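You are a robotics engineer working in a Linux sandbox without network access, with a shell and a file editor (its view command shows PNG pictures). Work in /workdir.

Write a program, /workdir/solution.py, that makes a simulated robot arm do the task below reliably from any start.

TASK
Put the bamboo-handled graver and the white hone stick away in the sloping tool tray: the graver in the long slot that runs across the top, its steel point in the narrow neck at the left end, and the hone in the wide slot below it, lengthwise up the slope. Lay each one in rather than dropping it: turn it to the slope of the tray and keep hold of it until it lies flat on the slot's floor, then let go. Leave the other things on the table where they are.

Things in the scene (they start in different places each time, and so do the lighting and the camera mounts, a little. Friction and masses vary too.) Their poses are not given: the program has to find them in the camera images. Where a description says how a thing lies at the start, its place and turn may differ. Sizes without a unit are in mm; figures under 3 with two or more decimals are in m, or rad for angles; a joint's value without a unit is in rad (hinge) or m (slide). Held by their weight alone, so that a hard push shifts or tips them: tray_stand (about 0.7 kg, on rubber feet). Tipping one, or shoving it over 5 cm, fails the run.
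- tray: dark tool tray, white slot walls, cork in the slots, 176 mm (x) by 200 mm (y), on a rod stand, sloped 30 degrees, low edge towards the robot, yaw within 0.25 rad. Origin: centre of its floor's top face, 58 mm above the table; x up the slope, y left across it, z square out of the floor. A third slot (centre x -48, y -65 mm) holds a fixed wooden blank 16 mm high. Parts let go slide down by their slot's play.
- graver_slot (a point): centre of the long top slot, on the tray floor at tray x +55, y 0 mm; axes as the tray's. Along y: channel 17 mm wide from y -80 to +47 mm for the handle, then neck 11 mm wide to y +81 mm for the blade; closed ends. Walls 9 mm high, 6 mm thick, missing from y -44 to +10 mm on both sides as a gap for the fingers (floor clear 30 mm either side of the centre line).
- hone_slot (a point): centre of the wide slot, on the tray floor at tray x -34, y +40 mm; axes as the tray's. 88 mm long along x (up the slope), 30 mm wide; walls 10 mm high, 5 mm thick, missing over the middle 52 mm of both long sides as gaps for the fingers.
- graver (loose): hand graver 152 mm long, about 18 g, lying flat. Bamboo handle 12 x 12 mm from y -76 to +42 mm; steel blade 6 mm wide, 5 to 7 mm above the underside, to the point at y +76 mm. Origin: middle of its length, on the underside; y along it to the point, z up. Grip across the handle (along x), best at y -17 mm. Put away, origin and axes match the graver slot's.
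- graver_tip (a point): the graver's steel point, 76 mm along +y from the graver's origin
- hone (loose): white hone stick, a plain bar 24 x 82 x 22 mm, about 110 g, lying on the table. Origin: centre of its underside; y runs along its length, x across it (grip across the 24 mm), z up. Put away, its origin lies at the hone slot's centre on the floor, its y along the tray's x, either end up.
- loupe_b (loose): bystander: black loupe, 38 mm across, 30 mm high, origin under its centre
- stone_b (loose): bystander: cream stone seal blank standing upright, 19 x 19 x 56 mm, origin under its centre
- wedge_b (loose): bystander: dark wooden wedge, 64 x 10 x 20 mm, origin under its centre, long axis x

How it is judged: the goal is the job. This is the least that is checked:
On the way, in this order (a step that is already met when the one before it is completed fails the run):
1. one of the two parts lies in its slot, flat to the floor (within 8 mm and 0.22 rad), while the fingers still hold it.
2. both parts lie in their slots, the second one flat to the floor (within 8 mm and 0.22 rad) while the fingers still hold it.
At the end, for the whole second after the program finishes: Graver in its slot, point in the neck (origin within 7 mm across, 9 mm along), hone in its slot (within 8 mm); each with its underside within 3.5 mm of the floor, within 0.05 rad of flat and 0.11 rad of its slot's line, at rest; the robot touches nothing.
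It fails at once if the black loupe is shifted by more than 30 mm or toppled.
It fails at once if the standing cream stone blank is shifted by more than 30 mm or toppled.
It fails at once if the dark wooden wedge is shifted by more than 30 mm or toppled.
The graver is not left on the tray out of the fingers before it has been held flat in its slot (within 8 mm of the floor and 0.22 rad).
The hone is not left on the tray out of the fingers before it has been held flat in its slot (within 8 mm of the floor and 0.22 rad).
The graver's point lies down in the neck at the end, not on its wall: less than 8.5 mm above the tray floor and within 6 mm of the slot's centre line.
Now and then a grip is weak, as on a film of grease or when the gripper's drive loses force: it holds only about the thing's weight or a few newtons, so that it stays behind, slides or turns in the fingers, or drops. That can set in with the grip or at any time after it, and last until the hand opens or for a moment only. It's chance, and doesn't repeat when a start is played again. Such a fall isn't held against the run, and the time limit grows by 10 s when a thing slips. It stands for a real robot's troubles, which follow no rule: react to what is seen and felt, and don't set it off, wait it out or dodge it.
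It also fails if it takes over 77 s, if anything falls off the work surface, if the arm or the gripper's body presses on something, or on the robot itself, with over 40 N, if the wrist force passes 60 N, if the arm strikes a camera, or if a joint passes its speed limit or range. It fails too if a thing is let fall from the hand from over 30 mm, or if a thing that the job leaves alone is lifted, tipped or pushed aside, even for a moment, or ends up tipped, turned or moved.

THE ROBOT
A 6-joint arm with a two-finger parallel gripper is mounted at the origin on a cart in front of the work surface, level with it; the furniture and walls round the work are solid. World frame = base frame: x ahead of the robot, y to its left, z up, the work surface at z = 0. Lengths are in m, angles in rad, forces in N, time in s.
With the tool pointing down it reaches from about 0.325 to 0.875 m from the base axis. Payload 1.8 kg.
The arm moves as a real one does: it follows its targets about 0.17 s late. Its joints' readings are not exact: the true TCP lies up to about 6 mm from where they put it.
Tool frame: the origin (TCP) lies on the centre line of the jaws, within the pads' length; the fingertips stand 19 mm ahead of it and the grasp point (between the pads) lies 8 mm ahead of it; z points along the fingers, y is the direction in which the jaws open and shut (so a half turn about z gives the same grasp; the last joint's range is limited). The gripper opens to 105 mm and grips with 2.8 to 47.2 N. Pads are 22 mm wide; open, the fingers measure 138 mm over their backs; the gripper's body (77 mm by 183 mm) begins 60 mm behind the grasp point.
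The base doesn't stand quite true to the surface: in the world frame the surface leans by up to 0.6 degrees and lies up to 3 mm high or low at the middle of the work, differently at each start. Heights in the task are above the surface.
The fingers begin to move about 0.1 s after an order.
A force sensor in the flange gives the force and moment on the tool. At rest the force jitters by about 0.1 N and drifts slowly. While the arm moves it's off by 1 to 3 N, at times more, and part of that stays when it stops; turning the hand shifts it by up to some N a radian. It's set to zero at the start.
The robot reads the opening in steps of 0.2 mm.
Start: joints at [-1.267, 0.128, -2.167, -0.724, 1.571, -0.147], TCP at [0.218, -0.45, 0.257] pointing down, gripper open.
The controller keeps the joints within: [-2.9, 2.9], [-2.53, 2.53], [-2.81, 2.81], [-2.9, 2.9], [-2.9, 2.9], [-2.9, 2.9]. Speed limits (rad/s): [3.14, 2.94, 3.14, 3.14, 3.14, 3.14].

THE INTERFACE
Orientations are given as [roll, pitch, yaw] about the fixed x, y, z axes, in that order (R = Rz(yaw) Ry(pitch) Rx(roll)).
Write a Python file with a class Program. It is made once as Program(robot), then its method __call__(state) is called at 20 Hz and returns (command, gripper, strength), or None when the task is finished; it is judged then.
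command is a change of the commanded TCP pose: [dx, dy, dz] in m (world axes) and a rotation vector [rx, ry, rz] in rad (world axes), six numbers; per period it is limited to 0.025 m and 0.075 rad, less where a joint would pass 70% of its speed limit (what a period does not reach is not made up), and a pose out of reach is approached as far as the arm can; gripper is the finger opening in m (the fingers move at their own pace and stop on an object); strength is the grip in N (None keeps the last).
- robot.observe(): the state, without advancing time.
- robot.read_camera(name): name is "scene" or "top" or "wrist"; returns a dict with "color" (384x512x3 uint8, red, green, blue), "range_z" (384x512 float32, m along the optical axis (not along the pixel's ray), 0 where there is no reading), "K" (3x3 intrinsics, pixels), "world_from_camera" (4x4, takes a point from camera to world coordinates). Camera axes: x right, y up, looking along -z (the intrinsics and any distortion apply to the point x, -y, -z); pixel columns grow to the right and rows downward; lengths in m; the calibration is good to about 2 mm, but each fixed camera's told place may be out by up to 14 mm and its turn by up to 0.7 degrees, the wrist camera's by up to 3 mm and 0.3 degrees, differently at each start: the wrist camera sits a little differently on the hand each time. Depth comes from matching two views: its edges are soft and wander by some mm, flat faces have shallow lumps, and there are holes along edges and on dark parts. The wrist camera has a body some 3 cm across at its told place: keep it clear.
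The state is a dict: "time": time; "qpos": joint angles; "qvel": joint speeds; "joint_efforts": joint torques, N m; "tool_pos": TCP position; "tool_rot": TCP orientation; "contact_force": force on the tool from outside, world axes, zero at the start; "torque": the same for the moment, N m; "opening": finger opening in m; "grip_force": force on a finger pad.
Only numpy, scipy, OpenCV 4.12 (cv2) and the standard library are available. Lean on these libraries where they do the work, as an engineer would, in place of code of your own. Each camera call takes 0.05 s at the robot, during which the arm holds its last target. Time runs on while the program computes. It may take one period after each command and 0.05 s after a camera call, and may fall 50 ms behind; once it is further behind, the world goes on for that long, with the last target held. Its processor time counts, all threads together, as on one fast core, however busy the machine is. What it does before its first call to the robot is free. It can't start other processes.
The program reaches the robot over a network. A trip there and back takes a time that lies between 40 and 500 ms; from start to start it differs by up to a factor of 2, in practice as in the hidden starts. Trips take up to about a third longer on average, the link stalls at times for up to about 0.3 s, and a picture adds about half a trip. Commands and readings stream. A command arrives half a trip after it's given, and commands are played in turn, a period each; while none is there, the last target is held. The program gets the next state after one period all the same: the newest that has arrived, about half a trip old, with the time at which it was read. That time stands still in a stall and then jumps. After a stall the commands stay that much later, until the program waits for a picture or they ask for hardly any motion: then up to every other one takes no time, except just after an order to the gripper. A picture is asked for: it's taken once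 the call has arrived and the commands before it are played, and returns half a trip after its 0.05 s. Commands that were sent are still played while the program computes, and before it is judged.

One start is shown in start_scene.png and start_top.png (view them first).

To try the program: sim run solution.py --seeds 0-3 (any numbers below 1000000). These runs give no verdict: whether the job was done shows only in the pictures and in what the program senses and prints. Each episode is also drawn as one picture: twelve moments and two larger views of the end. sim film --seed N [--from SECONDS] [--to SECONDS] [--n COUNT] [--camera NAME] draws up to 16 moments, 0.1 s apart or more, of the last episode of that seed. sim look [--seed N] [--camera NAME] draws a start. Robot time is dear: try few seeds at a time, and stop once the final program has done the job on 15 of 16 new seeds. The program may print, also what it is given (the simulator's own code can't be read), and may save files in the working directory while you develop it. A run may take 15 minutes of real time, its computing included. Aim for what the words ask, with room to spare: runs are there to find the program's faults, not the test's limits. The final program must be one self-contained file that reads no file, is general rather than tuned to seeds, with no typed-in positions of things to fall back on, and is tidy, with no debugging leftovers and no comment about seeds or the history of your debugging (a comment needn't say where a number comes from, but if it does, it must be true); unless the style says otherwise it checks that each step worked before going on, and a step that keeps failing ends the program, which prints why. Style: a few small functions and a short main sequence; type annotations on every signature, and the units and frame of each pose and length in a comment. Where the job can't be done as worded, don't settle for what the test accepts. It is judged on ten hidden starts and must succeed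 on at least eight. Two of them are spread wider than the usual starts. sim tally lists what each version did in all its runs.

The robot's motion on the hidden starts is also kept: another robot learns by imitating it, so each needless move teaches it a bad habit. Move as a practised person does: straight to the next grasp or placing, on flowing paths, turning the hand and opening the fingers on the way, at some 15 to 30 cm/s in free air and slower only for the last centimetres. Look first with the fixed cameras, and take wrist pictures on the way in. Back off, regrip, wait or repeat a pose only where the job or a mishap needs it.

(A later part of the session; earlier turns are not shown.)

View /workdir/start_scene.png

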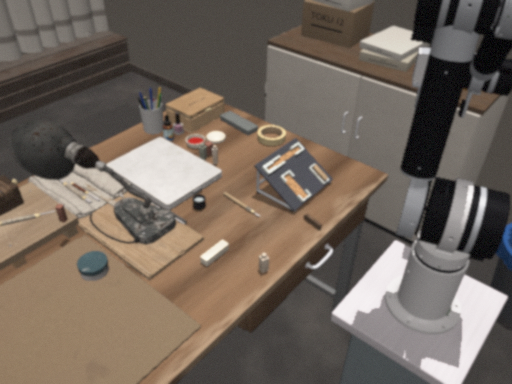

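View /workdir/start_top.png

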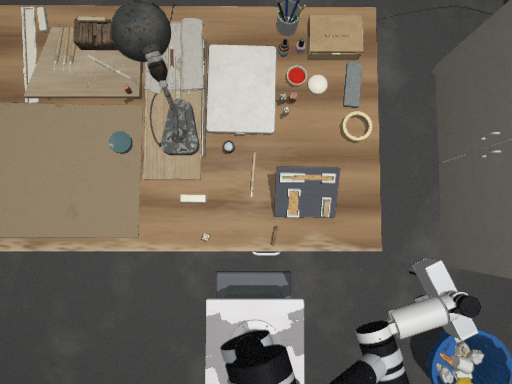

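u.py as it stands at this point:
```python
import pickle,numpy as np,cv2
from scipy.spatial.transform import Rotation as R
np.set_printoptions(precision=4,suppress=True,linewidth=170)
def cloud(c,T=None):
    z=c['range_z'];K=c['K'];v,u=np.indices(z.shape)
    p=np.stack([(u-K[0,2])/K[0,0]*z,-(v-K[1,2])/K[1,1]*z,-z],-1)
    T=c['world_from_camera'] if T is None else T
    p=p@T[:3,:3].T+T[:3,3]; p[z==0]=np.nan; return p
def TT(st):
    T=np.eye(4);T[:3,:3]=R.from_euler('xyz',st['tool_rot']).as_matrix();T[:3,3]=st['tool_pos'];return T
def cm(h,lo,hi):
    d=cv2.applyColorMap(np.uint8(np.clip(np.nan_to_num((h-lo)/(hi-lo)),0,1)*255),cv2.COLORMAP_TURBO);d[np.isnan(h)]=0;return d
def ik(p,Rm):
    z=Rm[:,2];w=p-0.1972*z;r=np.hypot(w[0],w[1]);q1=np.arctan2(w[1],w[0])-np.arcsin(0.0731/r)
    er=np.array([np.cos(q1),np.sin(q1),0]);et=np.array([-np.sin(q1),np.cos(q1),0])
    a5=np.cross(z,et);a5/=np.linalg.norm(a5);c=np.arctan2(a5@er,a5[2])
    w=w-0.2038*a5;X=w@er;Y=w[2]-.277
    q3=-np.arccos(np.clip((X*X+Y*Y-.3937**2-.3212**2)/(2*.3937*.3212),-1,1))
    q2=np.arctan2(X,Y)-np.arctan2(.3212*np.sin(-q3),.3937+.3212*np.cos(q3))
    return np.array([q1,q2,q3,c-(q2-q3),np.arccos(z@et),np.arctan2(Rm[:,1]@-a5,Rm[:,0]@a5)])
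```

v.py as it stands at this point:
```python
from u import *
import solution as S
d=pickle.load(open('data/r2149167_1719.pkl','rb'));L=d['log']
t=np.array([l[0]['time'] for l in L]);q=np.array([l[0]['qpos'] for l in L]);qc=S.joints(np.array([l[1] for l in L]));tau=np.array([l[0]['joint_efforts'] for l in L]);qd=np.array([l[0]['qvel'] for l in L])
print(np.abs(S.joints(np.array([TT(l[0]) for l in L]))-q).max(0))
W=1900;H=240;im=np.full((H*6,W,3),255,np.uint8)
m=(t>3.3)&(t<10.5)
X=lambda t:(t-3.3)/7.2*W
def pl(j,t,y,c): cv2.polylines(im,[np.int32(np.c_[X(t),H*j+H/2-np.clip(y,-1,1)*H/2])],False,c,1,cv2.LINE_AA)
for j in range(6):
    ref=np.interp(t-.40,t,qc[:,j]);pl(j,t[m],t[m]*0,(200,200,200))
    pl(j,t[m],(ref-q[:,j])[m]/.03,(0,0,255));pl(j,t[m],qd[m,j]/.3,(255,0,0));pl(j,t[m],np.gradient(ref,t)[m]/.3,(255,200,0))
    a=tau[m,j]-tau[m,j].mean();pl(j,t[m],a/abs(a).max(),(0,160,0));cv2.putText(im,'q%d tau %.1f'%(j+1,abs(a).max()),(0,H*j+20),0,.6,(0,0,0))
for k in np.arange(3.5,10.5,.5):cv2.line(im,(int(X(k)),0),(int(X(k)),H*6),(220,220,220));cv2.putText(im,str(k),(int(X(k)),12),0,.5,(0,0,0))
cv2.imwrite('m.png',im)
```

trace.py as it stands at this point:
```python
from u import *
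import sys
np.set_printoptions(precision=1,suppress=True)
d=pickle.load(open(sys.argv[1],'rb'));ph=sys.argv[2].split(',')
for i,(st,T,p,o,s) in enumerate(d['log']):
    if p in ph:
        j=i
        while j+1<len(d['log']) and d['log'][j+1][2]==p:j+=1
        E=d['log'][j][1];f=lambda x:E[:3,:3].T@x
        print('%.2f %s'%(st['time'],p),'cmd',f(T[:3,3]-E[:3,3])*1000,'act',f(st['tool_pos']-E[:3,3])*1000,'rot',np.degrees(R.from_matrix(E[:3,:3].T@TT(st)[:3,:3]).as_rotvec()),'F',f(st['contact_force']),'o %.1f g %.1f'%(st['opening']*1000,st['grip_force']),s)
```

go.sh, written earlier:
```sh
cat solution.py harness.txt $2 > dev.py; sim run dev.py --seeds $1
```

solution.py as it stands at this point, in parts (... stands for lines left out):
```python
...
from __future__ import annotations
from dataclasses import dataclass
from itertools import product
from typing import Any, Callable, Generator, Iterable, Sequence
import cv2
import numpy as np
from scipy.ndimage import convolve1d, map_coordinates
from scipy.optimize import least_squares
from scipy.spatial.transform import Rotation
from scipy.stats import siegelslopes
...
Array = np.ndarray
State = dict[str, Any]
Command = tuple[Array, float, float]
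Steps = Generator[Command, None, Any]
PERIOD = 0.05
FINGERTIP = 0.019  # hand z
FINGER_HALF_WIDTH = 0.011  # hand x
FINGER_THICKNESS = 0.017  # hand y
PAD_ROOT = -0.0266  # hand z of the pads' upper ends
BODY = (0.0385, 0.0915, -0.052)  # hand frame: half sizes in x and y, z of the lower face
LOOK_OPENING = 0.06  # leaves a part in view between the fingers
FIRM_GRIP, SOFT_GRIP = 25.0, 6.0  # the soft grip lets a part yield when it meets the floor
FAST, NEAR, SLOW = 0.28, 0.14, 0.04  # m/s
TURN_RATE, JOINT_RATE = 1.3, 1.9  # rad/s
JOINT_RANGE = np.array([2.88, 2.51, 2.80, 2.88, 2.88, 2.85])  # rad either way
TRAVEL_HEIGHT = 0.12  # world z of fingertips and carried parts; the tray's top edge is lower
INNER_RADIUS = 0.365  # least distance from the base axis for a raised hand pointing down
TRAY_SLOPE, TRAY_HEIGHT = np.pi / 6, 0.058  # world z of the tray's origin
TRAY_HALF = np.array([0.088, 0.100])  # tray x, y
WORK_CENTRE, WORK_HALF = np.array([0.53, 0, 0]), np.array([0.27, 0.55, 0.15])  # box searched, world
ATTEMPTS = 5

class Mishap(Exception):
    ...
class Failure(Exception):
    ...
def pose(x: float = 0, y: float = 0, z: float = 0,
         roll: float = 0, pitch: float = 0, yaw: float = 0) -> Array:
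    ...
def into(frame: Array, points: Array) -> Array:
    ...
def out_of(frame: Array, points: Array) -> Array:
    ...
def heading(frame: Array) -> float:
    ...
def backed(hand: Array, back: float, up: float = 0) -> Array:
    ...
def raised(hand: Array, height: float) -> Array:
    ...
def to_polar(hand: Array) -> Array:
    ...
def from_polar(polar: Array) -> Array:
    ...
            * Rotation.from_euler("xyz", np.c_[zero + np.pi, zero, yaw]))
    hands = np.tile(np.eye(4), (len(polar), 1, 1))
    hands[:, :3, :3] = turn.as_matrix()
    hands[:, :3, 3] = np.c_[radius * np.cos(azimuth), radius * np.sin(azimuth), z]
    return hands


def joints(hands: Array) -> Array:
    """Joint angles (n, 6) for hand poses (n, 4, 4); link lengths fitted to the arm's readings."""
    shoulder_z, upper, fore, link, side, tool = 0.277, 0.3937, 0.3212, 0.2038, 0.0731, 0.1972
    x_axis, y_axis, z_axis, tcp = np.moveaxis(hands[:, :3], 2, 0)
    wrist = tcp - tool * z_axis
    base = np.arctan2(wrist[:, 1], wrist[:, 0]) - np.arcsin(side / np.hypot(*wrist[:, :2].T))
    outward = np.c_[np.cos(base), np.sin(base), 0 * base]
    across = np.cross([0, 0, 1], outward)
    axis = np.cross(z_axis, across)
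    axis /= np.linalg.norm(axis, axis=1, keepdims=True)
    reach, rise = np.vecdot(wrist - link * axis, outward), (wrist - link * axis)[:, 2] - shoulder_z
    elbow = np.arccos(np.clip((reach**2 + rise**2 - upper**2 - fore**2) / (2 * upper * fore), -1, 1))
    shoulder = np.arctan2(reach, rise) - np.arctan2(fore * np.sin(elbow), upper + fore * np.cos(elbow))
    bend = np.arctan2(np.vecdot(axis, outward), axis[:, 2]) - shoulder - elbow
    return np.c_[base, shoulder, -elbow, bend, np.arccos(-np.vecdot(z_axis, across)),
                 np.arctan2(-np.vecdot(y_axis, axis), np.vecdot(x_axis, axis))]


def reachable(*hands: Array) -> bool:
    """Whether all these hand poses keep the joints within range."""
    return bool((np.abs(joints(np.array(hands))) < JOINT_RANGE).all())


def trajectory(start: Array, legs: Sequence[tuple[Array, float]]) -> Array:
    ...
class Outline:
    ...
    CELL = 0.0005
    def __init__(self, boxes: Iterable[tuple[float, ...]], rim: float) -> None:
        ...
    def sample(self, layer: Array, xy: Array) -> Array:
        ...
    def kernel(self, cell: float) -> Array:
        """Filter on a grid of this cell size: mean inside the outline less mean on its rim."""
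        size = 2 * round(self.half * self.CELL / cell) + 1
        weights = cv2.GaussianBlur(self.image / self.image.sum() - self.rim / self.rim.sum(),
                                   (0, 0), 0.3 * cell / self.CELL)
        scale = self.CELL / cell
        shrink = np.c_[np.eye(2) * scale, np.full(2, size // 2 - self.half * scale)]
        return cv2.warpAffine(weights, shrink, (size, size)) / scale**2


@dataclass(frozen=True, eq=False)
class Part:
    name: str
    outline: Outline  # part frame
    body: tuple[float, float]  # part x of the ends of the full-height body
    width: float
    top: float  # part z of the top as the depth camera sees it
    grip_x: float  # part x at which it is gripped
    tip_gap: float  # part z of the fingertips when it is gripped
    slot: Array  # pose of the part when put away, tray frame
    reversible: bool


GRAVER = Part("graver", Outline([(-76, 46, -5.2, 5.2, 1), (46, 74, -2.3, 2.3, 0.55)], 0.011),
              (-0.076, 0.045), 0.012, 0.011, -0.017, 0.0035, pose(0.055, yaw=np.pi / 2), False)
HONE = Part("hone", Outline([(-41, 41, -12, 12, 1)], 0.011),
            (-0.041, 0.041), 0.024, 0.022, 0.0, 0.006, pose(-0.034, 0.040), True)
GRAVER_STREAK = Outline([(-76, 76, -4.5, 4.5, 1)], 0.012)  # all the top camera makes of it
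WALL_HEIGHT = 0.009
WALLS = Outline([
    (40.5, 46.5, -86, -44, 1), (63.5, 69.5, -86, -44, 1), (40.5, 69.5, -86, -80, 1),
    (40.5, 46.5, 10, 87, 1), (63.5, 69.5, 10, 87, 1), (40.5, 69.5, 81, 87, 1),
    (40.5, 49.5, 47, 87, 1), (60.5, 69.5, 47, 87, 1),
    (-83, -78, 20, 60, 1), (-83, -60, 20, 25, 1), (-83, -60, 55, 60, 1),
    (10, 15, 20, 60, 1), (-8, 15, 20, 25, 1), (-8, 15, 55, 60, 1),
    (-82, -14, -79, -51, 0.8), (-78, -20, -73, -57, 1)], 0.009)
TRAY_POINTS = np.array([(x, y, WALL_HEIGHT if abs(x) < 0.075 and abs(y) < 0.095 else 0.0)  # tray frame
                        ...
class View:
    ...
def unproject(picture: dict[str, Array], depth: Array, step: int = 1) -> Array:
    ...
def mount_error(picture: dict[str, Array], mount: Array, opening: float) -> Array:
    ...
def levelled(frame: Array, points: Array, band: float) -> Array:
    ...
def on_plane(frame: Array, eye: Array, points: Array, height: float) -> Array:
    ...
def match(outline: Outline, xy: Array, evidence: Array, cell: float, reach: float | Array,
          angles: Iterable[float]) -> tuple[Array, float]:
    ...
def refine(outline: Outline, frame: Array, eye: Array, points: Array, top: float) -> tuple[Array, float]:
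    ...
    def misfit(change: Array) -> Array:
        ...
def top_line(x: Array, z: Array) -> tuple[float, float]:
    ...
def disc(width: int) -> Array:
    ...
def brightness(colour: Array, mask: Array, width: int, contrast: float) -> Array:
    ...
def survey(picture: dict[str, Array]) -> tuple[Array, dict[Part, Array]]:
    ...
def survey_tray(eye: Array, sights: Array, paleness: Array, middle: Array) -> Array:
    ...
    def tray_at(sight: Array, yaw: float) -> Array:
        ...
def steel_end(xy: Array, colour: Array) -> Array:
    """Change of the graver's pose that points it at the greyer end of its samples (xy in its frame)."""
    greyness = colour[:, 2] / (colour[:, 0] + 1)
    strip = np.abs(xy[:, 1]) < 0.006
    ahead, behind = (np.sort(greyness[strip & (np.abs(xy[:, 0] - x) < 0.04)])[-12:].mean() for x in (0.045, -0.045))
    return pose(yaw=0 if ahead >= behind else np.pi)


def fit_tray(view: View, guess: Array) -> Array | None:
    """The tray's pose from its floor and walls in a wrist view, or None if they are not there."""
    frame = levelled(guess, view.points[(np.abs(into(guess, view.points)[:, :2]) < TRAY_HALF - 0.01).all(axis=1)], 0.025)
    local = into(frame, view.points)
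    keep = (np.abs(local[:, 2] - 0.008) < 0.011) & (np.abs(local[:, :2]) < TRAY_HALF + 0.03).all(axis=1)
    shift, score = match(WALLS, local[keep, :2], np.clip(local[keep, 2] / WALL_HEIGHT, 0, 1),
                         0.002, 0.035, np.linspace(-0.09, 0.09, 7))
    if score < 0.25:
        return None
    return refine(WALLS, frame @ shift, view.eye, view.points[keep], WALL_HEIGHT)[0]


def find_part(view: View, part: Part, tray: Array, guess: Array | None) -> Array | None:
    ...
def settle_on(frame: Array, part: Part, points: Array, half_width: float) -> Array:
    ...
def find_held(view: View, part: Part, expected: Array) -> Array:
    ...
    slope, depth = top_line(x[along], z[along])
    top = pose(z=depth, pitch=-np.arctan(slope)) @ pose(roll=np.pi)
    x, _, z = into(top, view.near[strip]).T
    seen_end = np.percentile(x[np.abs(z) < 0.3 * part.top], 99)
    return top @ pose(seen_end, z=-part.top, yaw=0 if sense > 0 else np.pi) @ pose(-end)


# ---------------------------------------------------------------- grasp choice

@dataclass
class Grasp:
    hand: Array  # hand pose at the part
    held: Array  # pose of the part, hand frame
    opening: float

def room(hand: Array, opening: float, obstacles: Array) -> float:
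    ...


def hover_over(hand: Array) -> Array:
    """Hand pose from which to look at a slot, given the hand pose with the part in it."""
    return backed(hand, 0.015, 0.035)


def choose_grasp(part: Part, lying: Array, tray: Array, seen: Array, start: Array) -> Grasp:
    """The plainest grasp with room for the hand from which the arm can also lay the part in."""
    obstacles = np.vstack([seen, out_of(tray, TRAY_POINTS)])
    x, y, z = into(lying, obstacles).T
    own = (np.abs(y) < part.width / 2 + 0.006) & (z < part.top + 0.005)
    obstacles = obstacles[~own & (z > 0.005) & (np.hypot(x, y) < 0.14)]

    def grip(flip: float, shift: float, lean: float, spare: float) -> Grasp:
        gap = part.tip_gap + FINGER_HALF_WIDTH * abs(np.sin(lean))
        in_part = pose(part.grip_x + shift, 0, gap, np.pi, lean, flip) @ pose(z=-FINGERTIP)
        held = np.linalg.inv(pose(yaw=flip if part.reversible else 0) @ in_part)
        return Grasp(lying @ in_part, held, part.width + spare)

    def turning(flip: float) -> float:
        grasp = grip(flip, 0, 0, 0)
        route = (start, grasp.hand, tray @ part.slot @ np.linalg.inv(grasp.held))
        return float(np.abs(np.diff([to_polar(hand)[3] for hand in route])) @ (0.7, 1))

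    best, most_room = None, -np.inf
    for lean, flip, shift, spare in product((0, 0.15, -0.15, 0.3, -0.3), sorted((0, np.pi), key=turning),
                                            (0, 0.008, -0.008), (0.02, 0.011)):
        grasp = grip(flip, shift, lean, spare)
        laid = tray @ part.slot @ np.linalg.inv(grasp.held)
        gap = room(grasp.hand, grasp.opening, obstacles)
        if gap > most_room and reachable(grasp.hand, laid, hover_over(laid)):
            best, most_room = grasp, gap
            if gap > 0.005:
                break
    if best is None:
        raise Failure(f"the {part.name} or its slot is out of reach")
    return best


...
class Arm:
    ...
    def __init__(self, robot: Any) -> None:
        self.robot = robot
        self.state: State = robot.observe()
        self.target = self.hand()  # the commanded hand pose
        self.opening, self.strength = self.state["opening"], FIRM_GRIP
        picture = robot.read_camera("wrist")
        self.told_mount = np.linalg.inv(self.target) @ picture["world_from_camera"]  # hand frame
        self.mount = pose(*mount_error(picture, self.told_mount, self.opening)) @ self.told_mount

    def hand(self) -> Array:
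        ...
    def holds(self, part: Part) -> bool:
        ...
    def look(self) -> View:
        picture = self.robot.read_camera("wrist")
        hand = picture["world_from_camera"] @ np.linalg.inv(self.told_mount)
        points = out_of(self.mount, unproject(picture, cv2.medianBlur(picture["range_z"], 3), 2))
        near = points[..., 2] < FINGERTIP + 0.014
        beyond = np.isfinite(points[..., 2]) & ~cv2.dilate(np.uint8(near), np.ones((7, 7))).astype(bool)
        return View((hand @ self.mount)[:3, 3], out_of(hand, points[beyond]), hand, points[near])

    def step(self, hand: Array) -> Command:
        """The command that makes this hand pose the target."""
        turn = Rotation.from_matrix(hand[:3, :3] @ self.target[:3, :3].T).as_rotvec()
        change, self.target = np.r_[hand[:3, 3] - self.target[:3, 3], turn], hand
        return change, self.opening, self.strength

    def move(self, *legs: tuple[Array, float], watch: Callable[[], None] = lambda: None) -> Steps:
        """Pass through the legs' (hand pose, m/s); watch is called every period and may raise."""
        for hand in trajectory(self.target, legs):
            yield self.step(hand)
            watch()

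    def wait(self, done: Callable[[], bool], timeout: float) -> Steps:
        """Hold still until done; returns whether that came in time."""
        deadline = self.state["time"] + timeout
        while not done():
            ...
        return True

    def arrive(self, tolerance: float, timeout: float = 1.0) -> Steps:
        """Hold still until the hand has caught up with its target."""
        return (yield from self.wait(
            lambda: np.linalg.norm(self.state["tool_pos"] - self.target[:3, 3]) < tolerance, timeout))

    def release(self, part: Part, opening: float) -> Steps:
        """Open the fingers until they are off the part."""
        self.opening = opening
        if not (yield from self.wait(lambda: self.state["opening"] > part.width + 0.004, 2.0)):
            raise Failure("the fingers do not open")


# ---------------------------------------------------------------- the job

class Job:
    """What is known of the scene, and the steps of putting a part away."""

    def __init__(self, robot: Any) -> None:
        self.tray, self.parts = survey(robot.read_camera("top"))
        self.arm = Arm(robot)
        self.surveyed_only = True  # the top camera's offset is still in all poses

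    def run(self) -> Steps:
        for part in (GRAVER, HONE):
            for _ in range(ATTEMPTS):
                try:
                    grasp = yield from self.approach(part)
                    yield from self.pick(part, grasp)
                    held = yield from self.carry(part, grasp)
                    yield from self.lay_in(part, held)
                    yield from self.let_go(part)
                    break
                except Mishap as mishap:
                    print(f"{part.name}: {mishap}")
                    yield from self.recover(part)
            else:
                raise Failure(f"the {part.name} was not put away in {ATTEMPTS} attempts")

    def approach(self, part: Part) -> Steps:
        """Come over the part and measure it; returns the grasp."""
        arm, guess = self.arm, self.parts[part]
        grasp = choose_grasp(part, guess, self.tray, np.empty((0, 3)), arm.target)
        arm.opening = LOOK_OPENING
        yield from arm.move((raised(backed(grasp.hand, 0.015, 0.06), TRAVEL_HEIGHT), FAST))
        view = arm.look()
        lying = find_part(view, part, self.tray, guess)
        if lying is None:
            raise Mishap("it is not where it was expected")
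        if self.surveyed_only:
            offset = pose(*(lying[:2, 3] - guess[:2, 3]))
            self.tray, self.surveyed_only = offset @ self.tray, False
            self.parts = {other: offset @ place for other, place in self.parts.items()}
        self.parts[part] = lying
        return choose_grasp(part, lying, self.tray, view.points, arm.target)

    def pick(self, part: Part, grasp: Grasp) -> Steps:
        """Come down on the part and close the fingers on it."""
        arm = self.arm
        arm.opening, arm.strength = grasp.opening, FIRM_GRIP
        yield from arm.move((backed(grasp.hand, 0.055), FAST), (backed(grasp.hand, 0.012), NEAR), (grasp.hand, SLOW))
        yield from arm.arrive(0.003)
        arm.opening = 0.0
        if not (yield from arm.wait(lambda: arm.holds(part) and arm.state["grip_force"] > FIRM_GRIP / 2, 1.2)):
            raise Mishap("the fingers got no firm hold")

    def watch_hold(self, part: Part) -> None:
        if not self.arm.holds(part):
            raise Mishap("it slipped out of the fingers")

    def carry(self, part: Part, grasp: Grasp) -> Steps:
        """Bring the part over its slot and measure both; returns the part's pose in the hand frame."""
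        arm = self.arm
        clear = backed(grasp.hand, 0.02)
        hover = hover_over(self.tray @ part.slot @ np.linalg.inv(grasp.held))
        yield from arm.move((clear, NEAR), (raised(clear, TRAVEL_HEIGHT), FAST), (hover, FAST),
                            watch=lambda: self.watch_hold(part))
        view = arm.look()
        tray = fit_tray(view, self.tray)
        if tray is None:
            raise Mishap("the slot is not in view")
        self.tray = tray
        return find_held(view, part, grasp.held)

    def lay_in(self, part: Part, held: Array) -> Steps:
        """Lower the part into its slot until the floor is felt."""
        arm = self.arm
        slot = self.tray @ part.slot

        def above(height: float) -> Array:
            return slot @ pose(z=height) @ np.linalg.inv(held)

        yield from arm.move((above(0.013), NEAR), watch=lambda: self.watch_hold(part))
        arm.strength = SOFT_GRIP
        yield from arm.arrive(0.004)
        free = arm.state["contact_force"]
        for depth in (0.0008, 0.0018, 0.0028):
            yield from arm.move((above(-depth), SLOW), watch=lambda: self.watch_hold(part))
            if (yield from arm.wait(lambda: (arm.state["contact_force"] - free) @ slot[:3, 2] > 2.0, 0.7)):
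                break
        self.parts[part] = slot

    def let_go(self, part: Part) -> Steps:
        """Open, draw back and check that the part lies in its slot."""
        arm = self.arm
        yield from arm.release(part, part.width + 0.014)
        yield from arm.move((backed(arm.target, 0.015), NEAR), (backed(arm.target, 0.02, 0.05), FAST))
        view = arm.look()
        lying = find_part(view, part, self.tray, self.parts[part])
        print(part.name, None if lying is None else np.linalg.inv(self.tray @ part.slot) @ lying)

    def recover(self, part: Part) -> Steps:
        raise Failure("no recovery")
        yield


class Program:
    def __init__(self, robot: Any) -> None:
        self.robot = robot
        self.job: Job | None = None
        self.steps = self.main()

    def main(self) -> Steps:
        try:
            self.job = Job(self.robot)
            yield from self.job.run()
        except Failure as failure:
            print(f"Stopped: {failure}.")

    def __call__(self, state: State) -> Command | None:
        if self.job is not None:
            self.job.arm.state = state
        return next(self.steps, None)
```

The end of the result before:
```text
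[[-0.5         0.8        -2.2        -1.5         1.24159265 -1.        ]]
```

```bash
cd /workdir; sed -i 's/pose(yaw=np.pi\/2-q\[4\])/pose(yaw=q[4]-np.pi\/2)/' fk.txt; sed -i 's/pose(yaw=q\[4\]-np.pi\/2)@pose(pitch=np.pi\/2)/pose(yaw=q[4]-np.pi\/2)@pose(pitch=np.pi\/2)/' fk.txt; cat solution.py fk.txt > tmp.py; python3 -c "
from tmp import *
q=np.array([-.5,.8,-2.2,-1.5,1.9,-1.]);print(joints(forward(q)[None]))" ; cat solution.py fk.txt p4.txt > dev.py; sim run dev.py --seeds 2-3; cat > v.py <<'E'
from u import *
import glob
W=1900;H=240;im=np.full((H*6,W,3),255,np.uint8)
for f,c in zip(glob.glob('data/f*.pkl'),[(0,0,255),(255,0,0)]):
    L=pickle.load(open(f,'rb'));t,qc,q,tau=[np.array(x) for x in zip(*L)];tc=t[0]+np.arange(len(t))*.05
    print(np.round(t-tc,2)[::10])
    X=lambda x:(x-t[0])/10.6*W
    def pl(j,t,y,c): cv2.polylines(im,[np.int32(np.c_[X(t),H*j+H/2-np.clip(y,-1,1)*H/2])],False,c,1,cv2.LINE_AA)
    m=(t-t[0]>6.6)&(t-t[0]<7.1);D=np.median((np.interp(t,tc,qc[:,3])-q[:,3])[m])/.1;print(D)
    for j in range(6):
        pl(j,t,t*0,(200,200,200));pl(j,t,(np.interp(t-D,tc,qc[:,j])-q[:,j])/.015,c)
        pl(j,tc+D,np.gradient(qc[:,j])*20/.12,(0,200,0))
cv2.imwrite('m.png',im)
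E
python3 v.py
```

View /workdir/m.png

```text
[[-0.5  0.8 -2.2 -1.5  1.9 -1. ]]
seed 2: ran (13.53 s)
  peaks (forces smoothed over 0.04 s; joint_speed as a share of its limit): {'wrist_N': 1.14, 'joint_speed': 0.36}
  printed:
    7.2748335758821e-05
seed 3: ran (13.42 s)
  peaks (forces smoothed over 0.04 s; joint_speed as a share of its limit): {'wrist_N': 1.13, 'joint_speed': 0.36}
  printed:
    7.274790258177122e-05
seed 2 drawn, picture: /workdir/pics/film_18_2.png
seed 3 drawn, picture: /workdir/pics/film_18_3.png
2 run
[ 0.   -0.01 -0.01 -0.01 -0.01 -0.01  0.    0.   -0.02 -0.02 -0.01 -0.03 -0.02 -0.01 -0.02 -0.02 -0.03  0.   -0.02 -0.01  0.  ]
0.3639988765785096
[0.   0.01 0.   0.01 0.02 0.02 0.02 0.01 0.01 0.01 0.01 0.01 0.02 0.02 0.01 0.   0.02 0.   0.02 0.01 0.01]
0.3387774616934691
```

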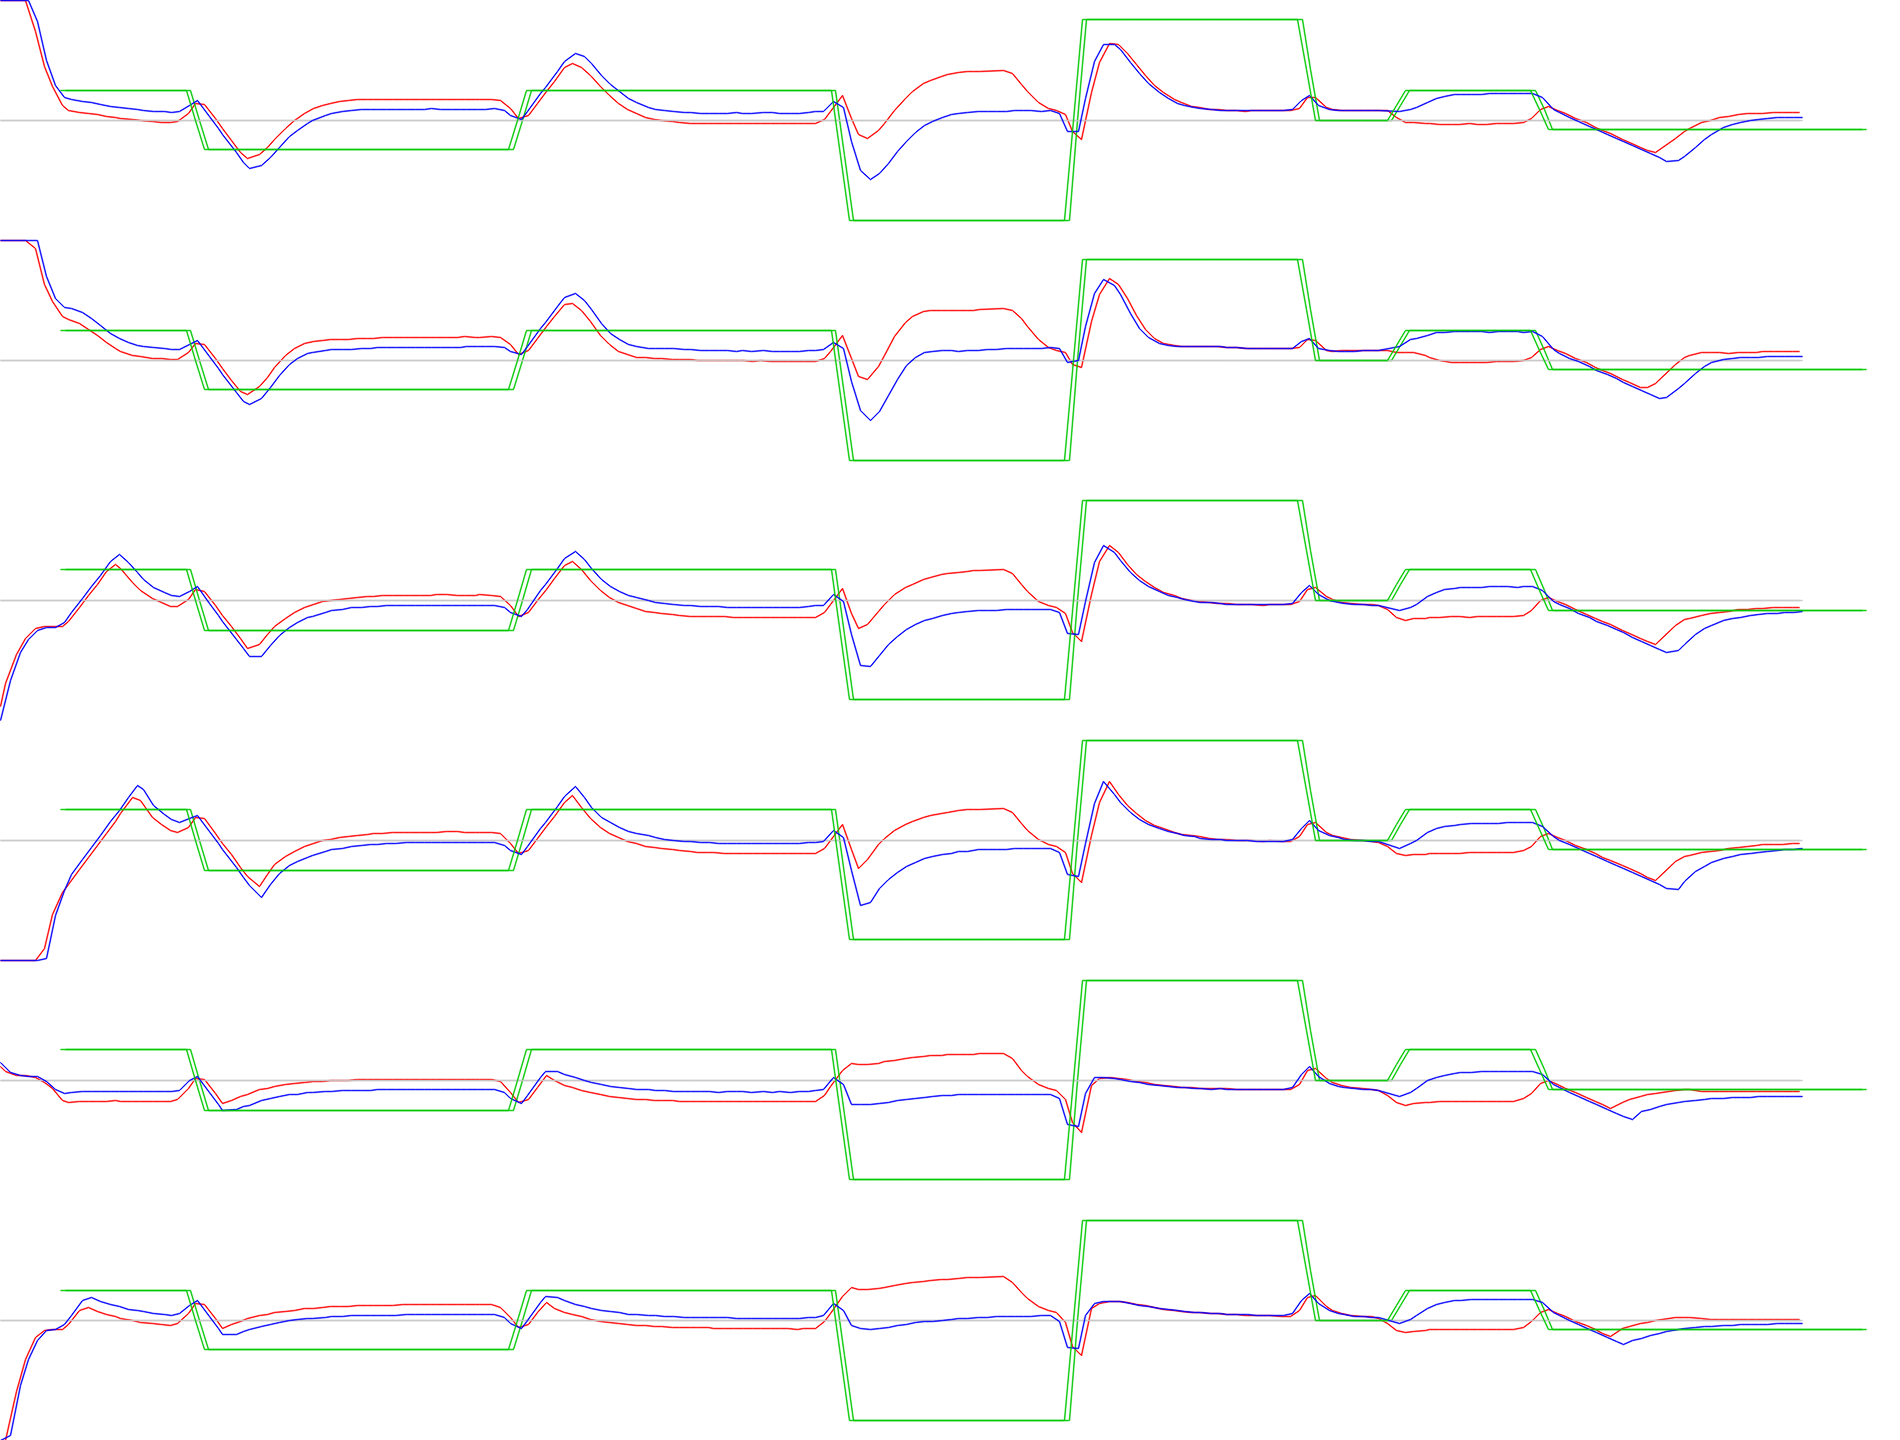

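```bash
cd /workdir; python3 trace.py data/r2149167_1719.pkl carry | tail -36 | awk '{print $1,$(NF-3),$(NF-1)}' | paste - - - - - -; python3 - <<'E'
s=open('solution.py').read()
s=s.replace('''TRAVEL_HEIGHT = 0.12''','''SHOULDER_Z, UPPER_ARM, FOREARM, WRIST_LINK, SIDESTEP, TOOL_LENGTH = (  # fitted to the arm's readings
    0.277, 0.3937, 0.3212, 0.2038, 0.0731, 0.1972)
# A joint that reverses sticks until its servo has wound up. It is led by this much (rad) for a while (s).
FRICTION_LEAD, LEAD_TIME = np.array([0.011, 0.011, 0.011, 0.011, 0.003, 0.003]), 0.22
TRAVEL_HEIGHT = 0.12''')
a=s.index("def joints(");b=s.index("def reachable")
s=s[:a]+'''def forward(angles: Array) -> Array:
    """Hand pose for these joint angles."""
    pitches = np.cumsum(angles[1:4] * (1, -1, 1))
    links = np.array([UPPER_ARM, FOREARM, WRIST_LINK])
    wrist = pose(links @ np.sin(pitches), SIDESTEP, SHOULDER_Z + links @ np.cos(pitches), pitch=pitches[2])
    return (pose(yaw=angles[0]) @ wrist @ pose(pitch=np.pi / 2, yaw=angles[4] - np.pi / 2)
            @ pose(z=TOOL_LENGTH, yaw=np.pi + angles[5]))


def joints(hands: Array) -> Array:
    """Joint angles (n, 6) for hand poses (n, 4, 4), elbow up."""
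    x_axis, y_axis, z_axis, tcp = np.moveaxis(hands[:, :3], 2, 0)
    wrist = tcp - TOOL_LENGTH * z_axis
    base = np.arctan2(wrist[:, 1], wrist[:, 0]) - np.arcsin(SIDESTEP / np.hypot(*wrist[:, :2].T))
    outward = np.c_[np.cos(base), np.sin(base), 0 * base]
    across = np.cross([0, 0, 1], outward)
    link = np.cross(z_axis, across)
    link /= np.linalg.norm(link, axis=1, keepdims=True)
    forearm_end = wrist - WRIST_LINK * link
    reach, rise = np.vecdot(forearm_end, outward), forearm_end[:, 2] - SHOULDER_Z
    elbow = np.arccos(np.clip((reach**2 + rise**2 - UPPER_ARM**2 - FOREARM**2) / (2 * UPPER_ARM * FOREARM), -1, 1))
    shoulder = np.arctan2(reach, rise) - np.arctan2(FOREARM * np.sin(elbow), UPPER_ARM + FOREARM * np.cos(elbow))
    bend = np.arctan2(np.vecdot(link, outward), link[:, 2]) - shoulder - elbow
    return np.c_[base, shoulder, -elbow, bend, np.arccos(-np.vecdot(z_axis, across)),
                 np.arctan2(-np.vecdot(y_axis, link), np.vecdot(x_axis, link))]


'''+s[b:]
s=s.replace('''    """Hand pose from which to look at a slot, given the hand pose with the part in it."""
    return backed(hand, 0.015, 0.035)
''','''    """Hand pose to look from before going to this one: straight back, or upwards if that is out of reach."""
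    options = [backed(hand, back, 0.06 - back) for back in (0.06, 0.04, 0.025, 0.012)]
    return next((option for option in options if reachable(option)), options[-1])
''')
s=s.replace("0.024, 0.022, 0.0, 0.006,","0.024, 0.022, 0.0, 0.004,")
s=s.replace('''        self.target = self.hand()  # the commanded hand pose
''','''        self.target = self.sent = self.hand()  # the hand pose wanted, and as commanded with the lead
        self.angles, self.direction, self.lead = joints(self.target[None])[0], np.zeros(6), np.zeros(6)
''')
a=s.index("    def step(");b=s.index("    def move(")
s=s[:a]+'''    def step(self, hand: Array) -> Command:
        """The command that makes this hand pose the target."""
        angles = joints(hand[None])[0]
        direction = np.clip(self.direction + (angles - self.angles) / 0.0007, -1, 1)
        self.lead = self.lead * np.exp(-PERIOD / LEAD_TIME) + FRICTION_LEAD * (direction - self.direction) / 2
        self.target, self.angles, self.direction = hand, angles, direction
        before, self.sent = self.sent, forward(angles + self.lead)
        turn = Rotation.from_matrix(self.sent[:3, :3] @ before[:3, :3].T).as_rotvec()
        return np.r_[self.sent[:3, 3] - before[:3, 3], turn], self.opening, self.strength

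'''+s[b:]
s=s.replace("TURN_RATE, JOINT_RATE = 1.3, 1.9","TURN_RATE, JOINT_RATE = 1.25, 1.8")
s=s.replace('''    def release(self, part: Part, opening: float) -> Steps:
        """Open the fingers until they are off the part."""
        self.opening = opening
''','''    def release(self, part: Part, opening: float) -> Steps:
        """Open the fingers, and wait until they are off the part."""
        self.opening = opening
''')
s=s.replace('''# ---------------------------------------------------------------- grasp choice
''','''def lies_in_slot(view: View, part: Part, tray: Array) -> bool:
    """Whether the part's top runs along its slot at the height it has when it lies on the floor."""
    slot = floor_of(view, tray) @ part.slot
    lying = np.linalg.inv(slot) @ settle_on(slot, part, view.points, part.width / 2)
    return all(abs((lying @ pose(end))[2, 3]) < 0.0025 for end in part.body)


# ---------------------------------------------------------------- grasp choice
''')
s=s.replace('''def fit_tray(''','''def floor_of(view: View, tray: Array) -> Array:
    """The tray's pose moved onto its floor as a wrist view shows it."""
    inside = (np.abs(into(tray, view.points)[:, :2]) < TRAY_HALF - 0.01).all(axis=1)
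    return levelled(tray, view.points[inside], 0.025)


def fit_tray(''').replace("frame = levelled(guess, view.points[(np.abs(into(guess, view.points)[:, :2]) < TRAY_HALF - 0.01).all(axis=1)], 0.025)","frame = floor_of(view, guess)")
s=s.replace('''def choose_grasp(''','''def can_lay(part: Part, held: Array, tray: Array) -> bool:
    """Whether the part, held like this (hand frame), reaches its floor with the fingers in their gap."""
    corners = into(held, np.array([[-FINGER_HALF_WIDTH, 0, FINGERTIP], [FINGER_HALF_WIDTH, 0, FINGERTIP]]))
    laid = tray @ part.slot @ np.linalg.inv(held)
    return bool(corners[:, 2].min() > 0.0005 and np.abs(corners[:, 0] - part.grip_x).max() < 0.023
                and abs(held[2, 0]) < 0.45 and reachable(laid, hover_over(laid)))


def choose_grasp(''').replace('''        laid = tray @ part.slot @ np.linalg.inv(grasp.held)
        gap = room(grasp.hand, grasp.opening, obstacles)
        if gap > most_room and reachable(grasp.hand, laid, hover_over(laid)):''','''        gap = room(grasp.hand, grasp.opening, obstacles)
        if gap > most_room and reachable(grasp.hand) and can_lay(part, grasp.held, tray):''')
a=s.index("class Job:");b=s.index("class Program")
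s=s[:a]+'''class Job:
    """What is known of the scene, and the steps of putting a part away."""

    def __init__(self, robot: Any) -> None:
        self.tray, self.lying = survey(robot.read_camera("top"))  # poses of the tray and the parts
        self.arm = Arm(robot)
        self.surveyed_only = True  # the top camera's offset is still in these poses
        self.held: Array | None = None  # pose of the part in the fingers, hand frame
        self.table_grasp = self.arm.target  # hand pose of the last grasp on the table

    def put_away(self, part: Part) -> Steps:
        for attempt in range(ATTEMPTS):
            try:
                if attempt:
                    yield from self.recover(part)
                if self.held is None:
                    grasp = yield from self.approach(part)
                    yield from self.pick(part, grasp)
                yield from self.carry(part)
                yield from self.lay_in(part)
                yield from self.let_go(part)
                return
            except Mishap as mishap:
                print(f"{part.name}: {mishap}")
        raise Failure(f"the {part.name} was not put away in {ATTEMPTS} attempts")

    def approach(self, part: Part) -> Steps:
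        """Come over the part and measure it; returns the grasp."""
        arm, guess = self.arm, self.lying[part]
        grasp = choose_grasp(part, guess, self.tray, np.empty((0, 3)), arm.target)
        arm.opening = LOOK_OPENING
        yield from arm.move((raised(hover_over(grasp.hand), TRAVEL_HEIGHT), FAST))
        view = arm.look()
        lying = find_part(view, part, self.tray, guess)
        if lying is None:
            raise Mishap("it is not where it was expected")
        if self.surveyed_only:
            offset = pose(*(lying[:2, 3] - guess[:2, 3]))
            self.tray, self.surveyed_only = offset @ self.tray, False
            self.lying = {other: offset @ place for other, place in self.lying.items()}
        self.lying[part] = lying
        return choose_grasp(part, lying, self.tray, view.points, arm.target)

    def pick(self, part: Part, grasp: Grasp) -> Steps:
        """Come down on the part and close the fingers on it."""
        arm = self.arm
        arm.opening, arm.strength = grasp.opening, FIRM_GRIP
        free = arm.state["contact_force"]

        def watch() -> None:
            if np.linalg.norm(arm.state["contact_force"] - free) > 12:
                raise Mishap("the hand met something on the way down")

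        yield from arm.move((backed(grasp.hand, 0.045), FAST), (backed(grasp.hand, 0.008), NEAR),
                            (grasp.hand, SLOW), watch=watch)
        yield from arm.arrive(0.008)
        for _ in range(2):
            arm.opening = 0.0
            if (yield from arm.wait(lambda: arm.holds(part) and arm.state["grip_force"] > FIRM_GRIP / 2, 1.2)):
                self.held = grasp.held
                if self.lying[part][2, 3] < 0.012:
                    self.table_grasp = grasp.hand
                return
            yield from arm.release(part, grasp.opening)
        raise Mishap("the fingers got no firm hold")

    def check_hold(self, part: Part) -> None:
        if not self.arm.holds(part):
            raise Mishap("it slipped out of the fingers")

    def carry(self, part: Part) -> Steps:
        """Bring the part over its slot, and measure the slot and how the part sits in the fingers."""
        arm = self.arm
        arm.strength = FIRM_GRIP
        hover = hover_over(self.tray @ part.slot @ np.linalg.inv(self.held))
        legs = [(backed(arm.target, 0.015), NEAR)]
        if np.linalg.norm(hover[:3, 3] - arm.target[:3, 3]) > 0.075:
            legs.append((raised(legs[0][0], TRAVEL_HEIGHT), FAST))
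        yield from arm.move(*legs, (hover, FAST), watch=lambda: self.check_hold(part))
        view = arm.look()
        expected, self.held = self.held, None
        held, tray = find_held(view, part, expected), fit_tray(view, self.tray)
        if tray is None:
            raise Mishap("its slot is not in view")
        if not can_lay(part, held, tray):
            raise Mishap("it has moved too far in the fingers")
        self.held, self.tray = held, tray

    def lay_in(self, part: Part) -> Steps:
        """Lower the part squarely into its slot until the floor is felt."""
        arm, slot = self.arm, self.tray @ part.slot
        free: list[Array] = [arm.state["contact_force"]]  # world forces read while the part is in the air

        def above(height: float) -> Array:
            return slot @ pose(z=height) @ np.linalg.inv(self.held)

        def height(hand: Array) -> float:
            return into(slot, (hand @ self.held)[:3, 3])[2]

        def push() -> float:
            return (arm.state["contact_force"] - np.median(free[-6:], axis=0)) @ slot[:3, 2]

        def watch() -> None:
            self.check_hold(part)
            if height(arm.target) < 0.016:
                arm.strength = SOFT_GRIP
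            if height(arm.hand()) > 0.012:
                free.append(arm.state["contact_force"])
            elif height(arm.hand()) > 0.004 and push() > 4:
                raise Mishap("it caught on a wall")

        def down() -> bool:
            watch()
            return height(arm.hand()) < 0.0025 and push() > 1.5

        yield from arm.move((above(0.035), NEAR), (above(0.018), NEAR), (above(-0.001), SLOW), watch=watch)
        if not (yield from arm.wait(down, 0.7)):
            yield from arm.move((above(-0.0025), SLOW), watch=watch)
            yield from arm.wait(down, 0.6)

    def let_go(self, part: Part) -> Steps:
        """Open, draw back and check that the part lies in its slot."""
        arm = self.arm
        self.held, self.lying[part] = None, self.tray @ part.slot
        yield from arm.release(part, LOOK_OPENING)
        yield from arm.move((backed(arm.target, 0.012), NEAR), (raised(hover_over(arm.target), TRAVEL_HEIGHT), FAST))
        if not lies_in_slot(arm.look(), part, self.tray):
            raise Mishap("it does not lie flat in its slot")

    def recover(self, part: Part) -> Steps:
        """After a mishap: keep a usable hold; otherwise free the hand and find the part again."""
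        arm = self.arm
        if arm.opening == 0 and arm.holds(part):
            if self.held is not None:
                return
            yield from self.set_down(part)
        self.held, arm.opening = None, LOOK_OPENING
        yield from self.search(part)

    def set_down(self, part: Part) -> Steps:
        """Put the part back where it was picked up; the table turns it flat in the soft grip."""
        arm = self.arm
        yield from arm.move((raised(arm.target, TRAVEL_HEIGHT + 0.03), FAST),
                            (raised(self.table_grasp, TRAVEL_HEIGHT), FAST), (backed(self.table_grasp, 0.06), NEAR))
        arm.strength = SOFT_GRIP
        yield from arm.move((self.table_grasp, 2 * SLOW))
        yield from arm.arrive(0.003)
        yield from arm.release(part, part.width + 0.011)

    def search(self, part: Part) -> Steps:
        """Look for the part from above where the hand is, then over the tray and along the table."""
        arm = self.arm
        ahead = to_polar(arm.target)
        spots = [arm.hand()[:2, 3], self.tray[:2, 3] - (0.06, 0), self.lying[part][:2, 3], (0.45, 0.0), (0.45, 0.22)]
        legs = [(raised(backed(arm.target, 0.012), TRAVEL_HEIGHT), FAST)]
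        for x, y in spots:
            yield from arm.move(*legs, (raised(pose(x, y, roll=np.pi, yaw=ahead[3]), 0.2), FAST))
            view, legs = arm.look(), []
            tray = fit_tray(view, self.tray)
            self.tray = self.tray if tray is None else tray
            lying = find_part(view, part, self.tray, None)
            if lying is not None:
                self.lying[part] = lying
                return
        raise Failure(f"the {part.name} is nowhere to be seen")


'''+s[b:]
s=s.replace("            yield from self.job.run()\n","            for part in (GRAVER, HONE):\n                yield from self.job.put_away(part)\n")
open('solution.py','w').write(s)
s=open('harness.txt').read()
s=s.replace("'let_go','recover')","'let_go','set_down','search')")
s=s.replace("def _mark","""_ls=lies_in_slot
def lies_in_slot(view,part,tray):
    slot = floor_of(view, tray) @ part.slot
    l = np.linalg.inv(slot) @ settle_on(slot, part, view.points, part.width / 2)
    print('      ends',np.array([(l@pose(e))[2,3]*1000 for e in part.body]))
    return _ls(view,part,tray)
def _mark""").replace("_L.get('phase'),s.job.arm.opening,s.job.arm.strength))","_L.get('phase'),s.job.arm.opening,s.job.arm.strength)); _L.setdefault('aux',[]).append((s.job.tray,s.job.held))")
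open('harness.txt','w').write(s)
E
cat > lay.py <<'E'
# per lay-in: part pose in the slot frame (by the readings) against height; per pick: side error on the way down
from u import *
import sys,itertools,solution as S
np.set_printoptions(precision=1,suppress=True)
for f in sys.argv[1:]:
  d=pickle.load(open(f,'rb'));L=d['log'];print(f)
  for ph,g in itertools.groupby(range(len(L)),lambda i:L[i][2]):
    g=list(g)
    if ph=='pick':
        E=L[g[-1]][1];e=np.array([S.into(E,L[i][0]['tool_pos']) for i in g])*1000;m=e[:,2]>-45
        if m.any():print('  pick side',np.abs(e[m,:2]).max(0),'end',e[-1],'%.1fs'%(L[g[-1]][0]['time']-L[g[0]][0]['time']))
    if ph=='lay_in':
        tray,held=d['aux'][g[0]];part=S.GRAVER if L[g[0]][0]['opening']<.017 else S.HONE;sl=tray@part.slot
        g+=list(range(g[-1]+1,min(g[-1]+6,len(L))))
        P=np.array([np.linalg.inv(sl)@TT(L[i][0])@held for i in g]);p=P[:,:3,3]*1000;F=np.array([L[i][0]['contact_force']@sl[:3,:3] for i in g])
        F-=np.median(F[(p[:,2]>12)][-6:],0);m=p[:,2]<11
        print('  lay',part.name,'max side',np.abs(p[m,:2]).max(0) if m.any() else 0,'yaw %.2f'%np.degrees(np.abs(P[m,1,0]).max(initial=0)),'z/F',' '.join('%.1f/%.1f'%(a,b) for a,b in zip(p[m,2],F[m,2])))
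E
bash go.sh 1,3 | tee out.txt; python3 lay.py $(grep -o 'data/r.*pkl' out.txt)
```

```text
7.60 10.9 25.0	7.65 10.9 25.0	7.70 10.9 25.0	7.74 10.9 25.0	14.44 23.3 25.0	14.49 23.3 25.0
14.54 23.3 25.0	14.59 23.3 25.0	14.64 23.3 18.7	14.69 23.5 8.0	14.74 23.5 7.2	14.79 23.5 7.1
14.84 23.5 7.1	14.89 23.5 7.1	14.94 23.3 25.0	14.99 23.3 25.0	15.04 23.3 25.0	15.09 23.3 25.0
15.14 23.3 25.0	15.18 23.3 25.0	15.22 23.3 25.0	15.29 23.3 25.0	15.34 23.3 25.0	15.38 23.3 25.0
15.44 23.3 25.0	15.49 23.3 25.0	15.53 23.3 25.0	15.53 23.3 25.0	15.64 23.3 25.0	15.69 23.3 25.0
15.74 23.3 25.0	15.78 23.3 25.0	15.83 23.3 25.0	15.89 23.3 25.0	15.93 23.3 25.0	15.99 23.3 25.0
seed 1: ran (19.61 s, 0.15 s of it while the program computed)
  peaks (forces smoothed over 0.04 s; joint_speed as a share of its limit): {'wrist_N': 5.39, 'joint_speed': 0.41}
  printed:
      3.4 find_part 39ms graver [436.1 174.8  -3.2   0.6  -0.2  56.4] vs guess [ -7.5 -14.5  -3.2   0.6  -0.2  -0.6]
      3.4 choose_grasp 0ms [-17.    0.   22.5 180.    0.  180. ] open 32 yaw -2.16
      7.4 find_held 4ms in expected [ 2.2 -0.  -0.9  0.  -0.7 -0. ]
      7.4 fit_tray 32ms [ 573.7 -210.5   54.5    0.4  -29.4   10.3] vs guess [-0.  -1.8 -4.   1.2  0.6  1.5]
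          ends [-1.3 -0.5]
     12.2 find_part 23ms hone [505.7  35.6  -3.5   0.5   1.   29.7] vs guess [-2.7  0.1 -3.5  0.5  1.  -0.3]
     12.2 choose_grasp 0ms [   0.   -0.   23. -180.    0.    0.] open 44 yaw 0.52
     15.4 find_held 0ms in expected [ 0.4 -0.  -1.8 -0.  -0.2  0. ]
     15.4 fit_tray 36ms [ 573.5 -209.6   54.6    0.3  -29.4   10.3] vs guess [-0.   1.   0.1 -0.1  0.1  0. ]
          ends [-0.  -0.1]
    data/r2152015_1948.pkl
seed 3: ran (21.81 s, 0.15 s of it while the program computed)
  peaks (forces smoothed over 0.04 s; joint_speed as a share of its limit): {'wrist_N': 10.78, 'joint_speed': 0.5}
  printed:
      3.8 find_part 43ms graver [ 414.3  268.5   -5.9   -0.    -0.4 -129.3] vs guess [-9.4 -9.8 -5.9 -0.  -0.4 -0.3]
      3.8 choose_grasp 4ms [-17.    0.   22.5 180.    0.  180. ] open 32 yaw 0.89
      8.3 find_held 0ms in expected [ 2.8 -0.  -1.1  0.  -0.5 -0. ]
      8.3 fit_tray 28ms [ 476.  -209.5   53.     0.8  -30.4    0.2] vs guess [-2.2 -0.  -4.5  0.9 -0.4  0.2]
          ends [-1.  -0.6]
     13.2 find_part 24ms hone [471.5  58.4  -5.5  -0.1  -0.7  54.3] vs guess [ 0.1 -0.3 -5.5 -0.1 -0.7  0.3]
     13.2 choose_grasp 0ms [ -0.  -0.  23. 180.   0.  -0.] open 44 yaw -2.19
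     17.5 find_held 4ms in expected [-0.5 -0.  -1.9 -0.   0.1 -0. ]
     17.5 fit_tray 36ms [ 474.4 -209.    52.3    0.7  -30.4    0.4] vs guess [-1.7  0.5  0.2  0.   0.1  0.2]
          ends [-0.  -0.2]
    data/r2152035_1946.pkl
seed 1 drawn, picture: /workdir/pics/film_20_1.png
seed 3 drawn, picture: /workdir/pics/film_20_3.png
2 run
data/r2152015_1948.pkl
  pick side [2.2 5.3] end [-0.1  0.3 -1.8] 1.6s
  lay graver max side [0.6 1.1] yaw 0.05 z/F 10.6/0.4 9.0/0.3 7.3/0.2 5.6/0.7 4.4/0.8 2.6/0.6 1.3/0.4 0.4/1.2 0.1/1.4 -0.0/1.4 -0.0/1.7 0.0/1.5 0.0/1.4 0.0/1.7 0.0/1.7
  pick side [4.2 2. ] end [-0.2  0.7 -1.8] 1.6s
  lay hone max side [0.9 0.7] yaw 0.05 z/F 9.8/0.2 8.0/0.6 6.5/0.4 4.4/0.3 2.7/-0.3 1.6/-0.1 0.5/0.4 0.1/0.8 0.0/2.0 0.1/1.9 0.1/1.6 0.1/1.9 0.1/2.0
data/r2152035_1946.pkl
  pick side [5.  1.7] end [-0.4  0.9 -1.7] 1.6s
  lay graver max side [1.5 1.2] yaw 0.18 z/F 10.7/0.2 9.2/0.2 7.0/0.1 5.4/0.5 4.3/0.7 1.9/0.5 1.3/-0.3 0.4/1.4 -0.0/1.1 -0.1/1.4 -0.1/1.0 -0.1/0.9 -0.1/0.9 -0.1/1.0 -0.1/1.0 -0.1/0.9 -0.1/0.8 -0.1/0.7 -0.1/1.0 -0.1/0.7 -0.1/0.7 -0.1/0.6 -0.1/1.4 -0.3/4.5 -0.4/6.6 -0.4/9.0 -0.5/9.8 -0.6/9.7 -0.7/10.7
  pick side [1.3 2.4] end [ 0.  -0.8 -1.9] 1.6s
  lay hone max side [1.1 0.5] yaw 0.05 z/F 9.5/0.2 6.8/0.7 5.1/0.6 3.7/0.5 2.2/0.3 1.0/-0.0 0.3/0.3 0.1/3.0 0.0/4.9 -0.0/5.3 -0.0/5.4 -0.0/6.2
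```

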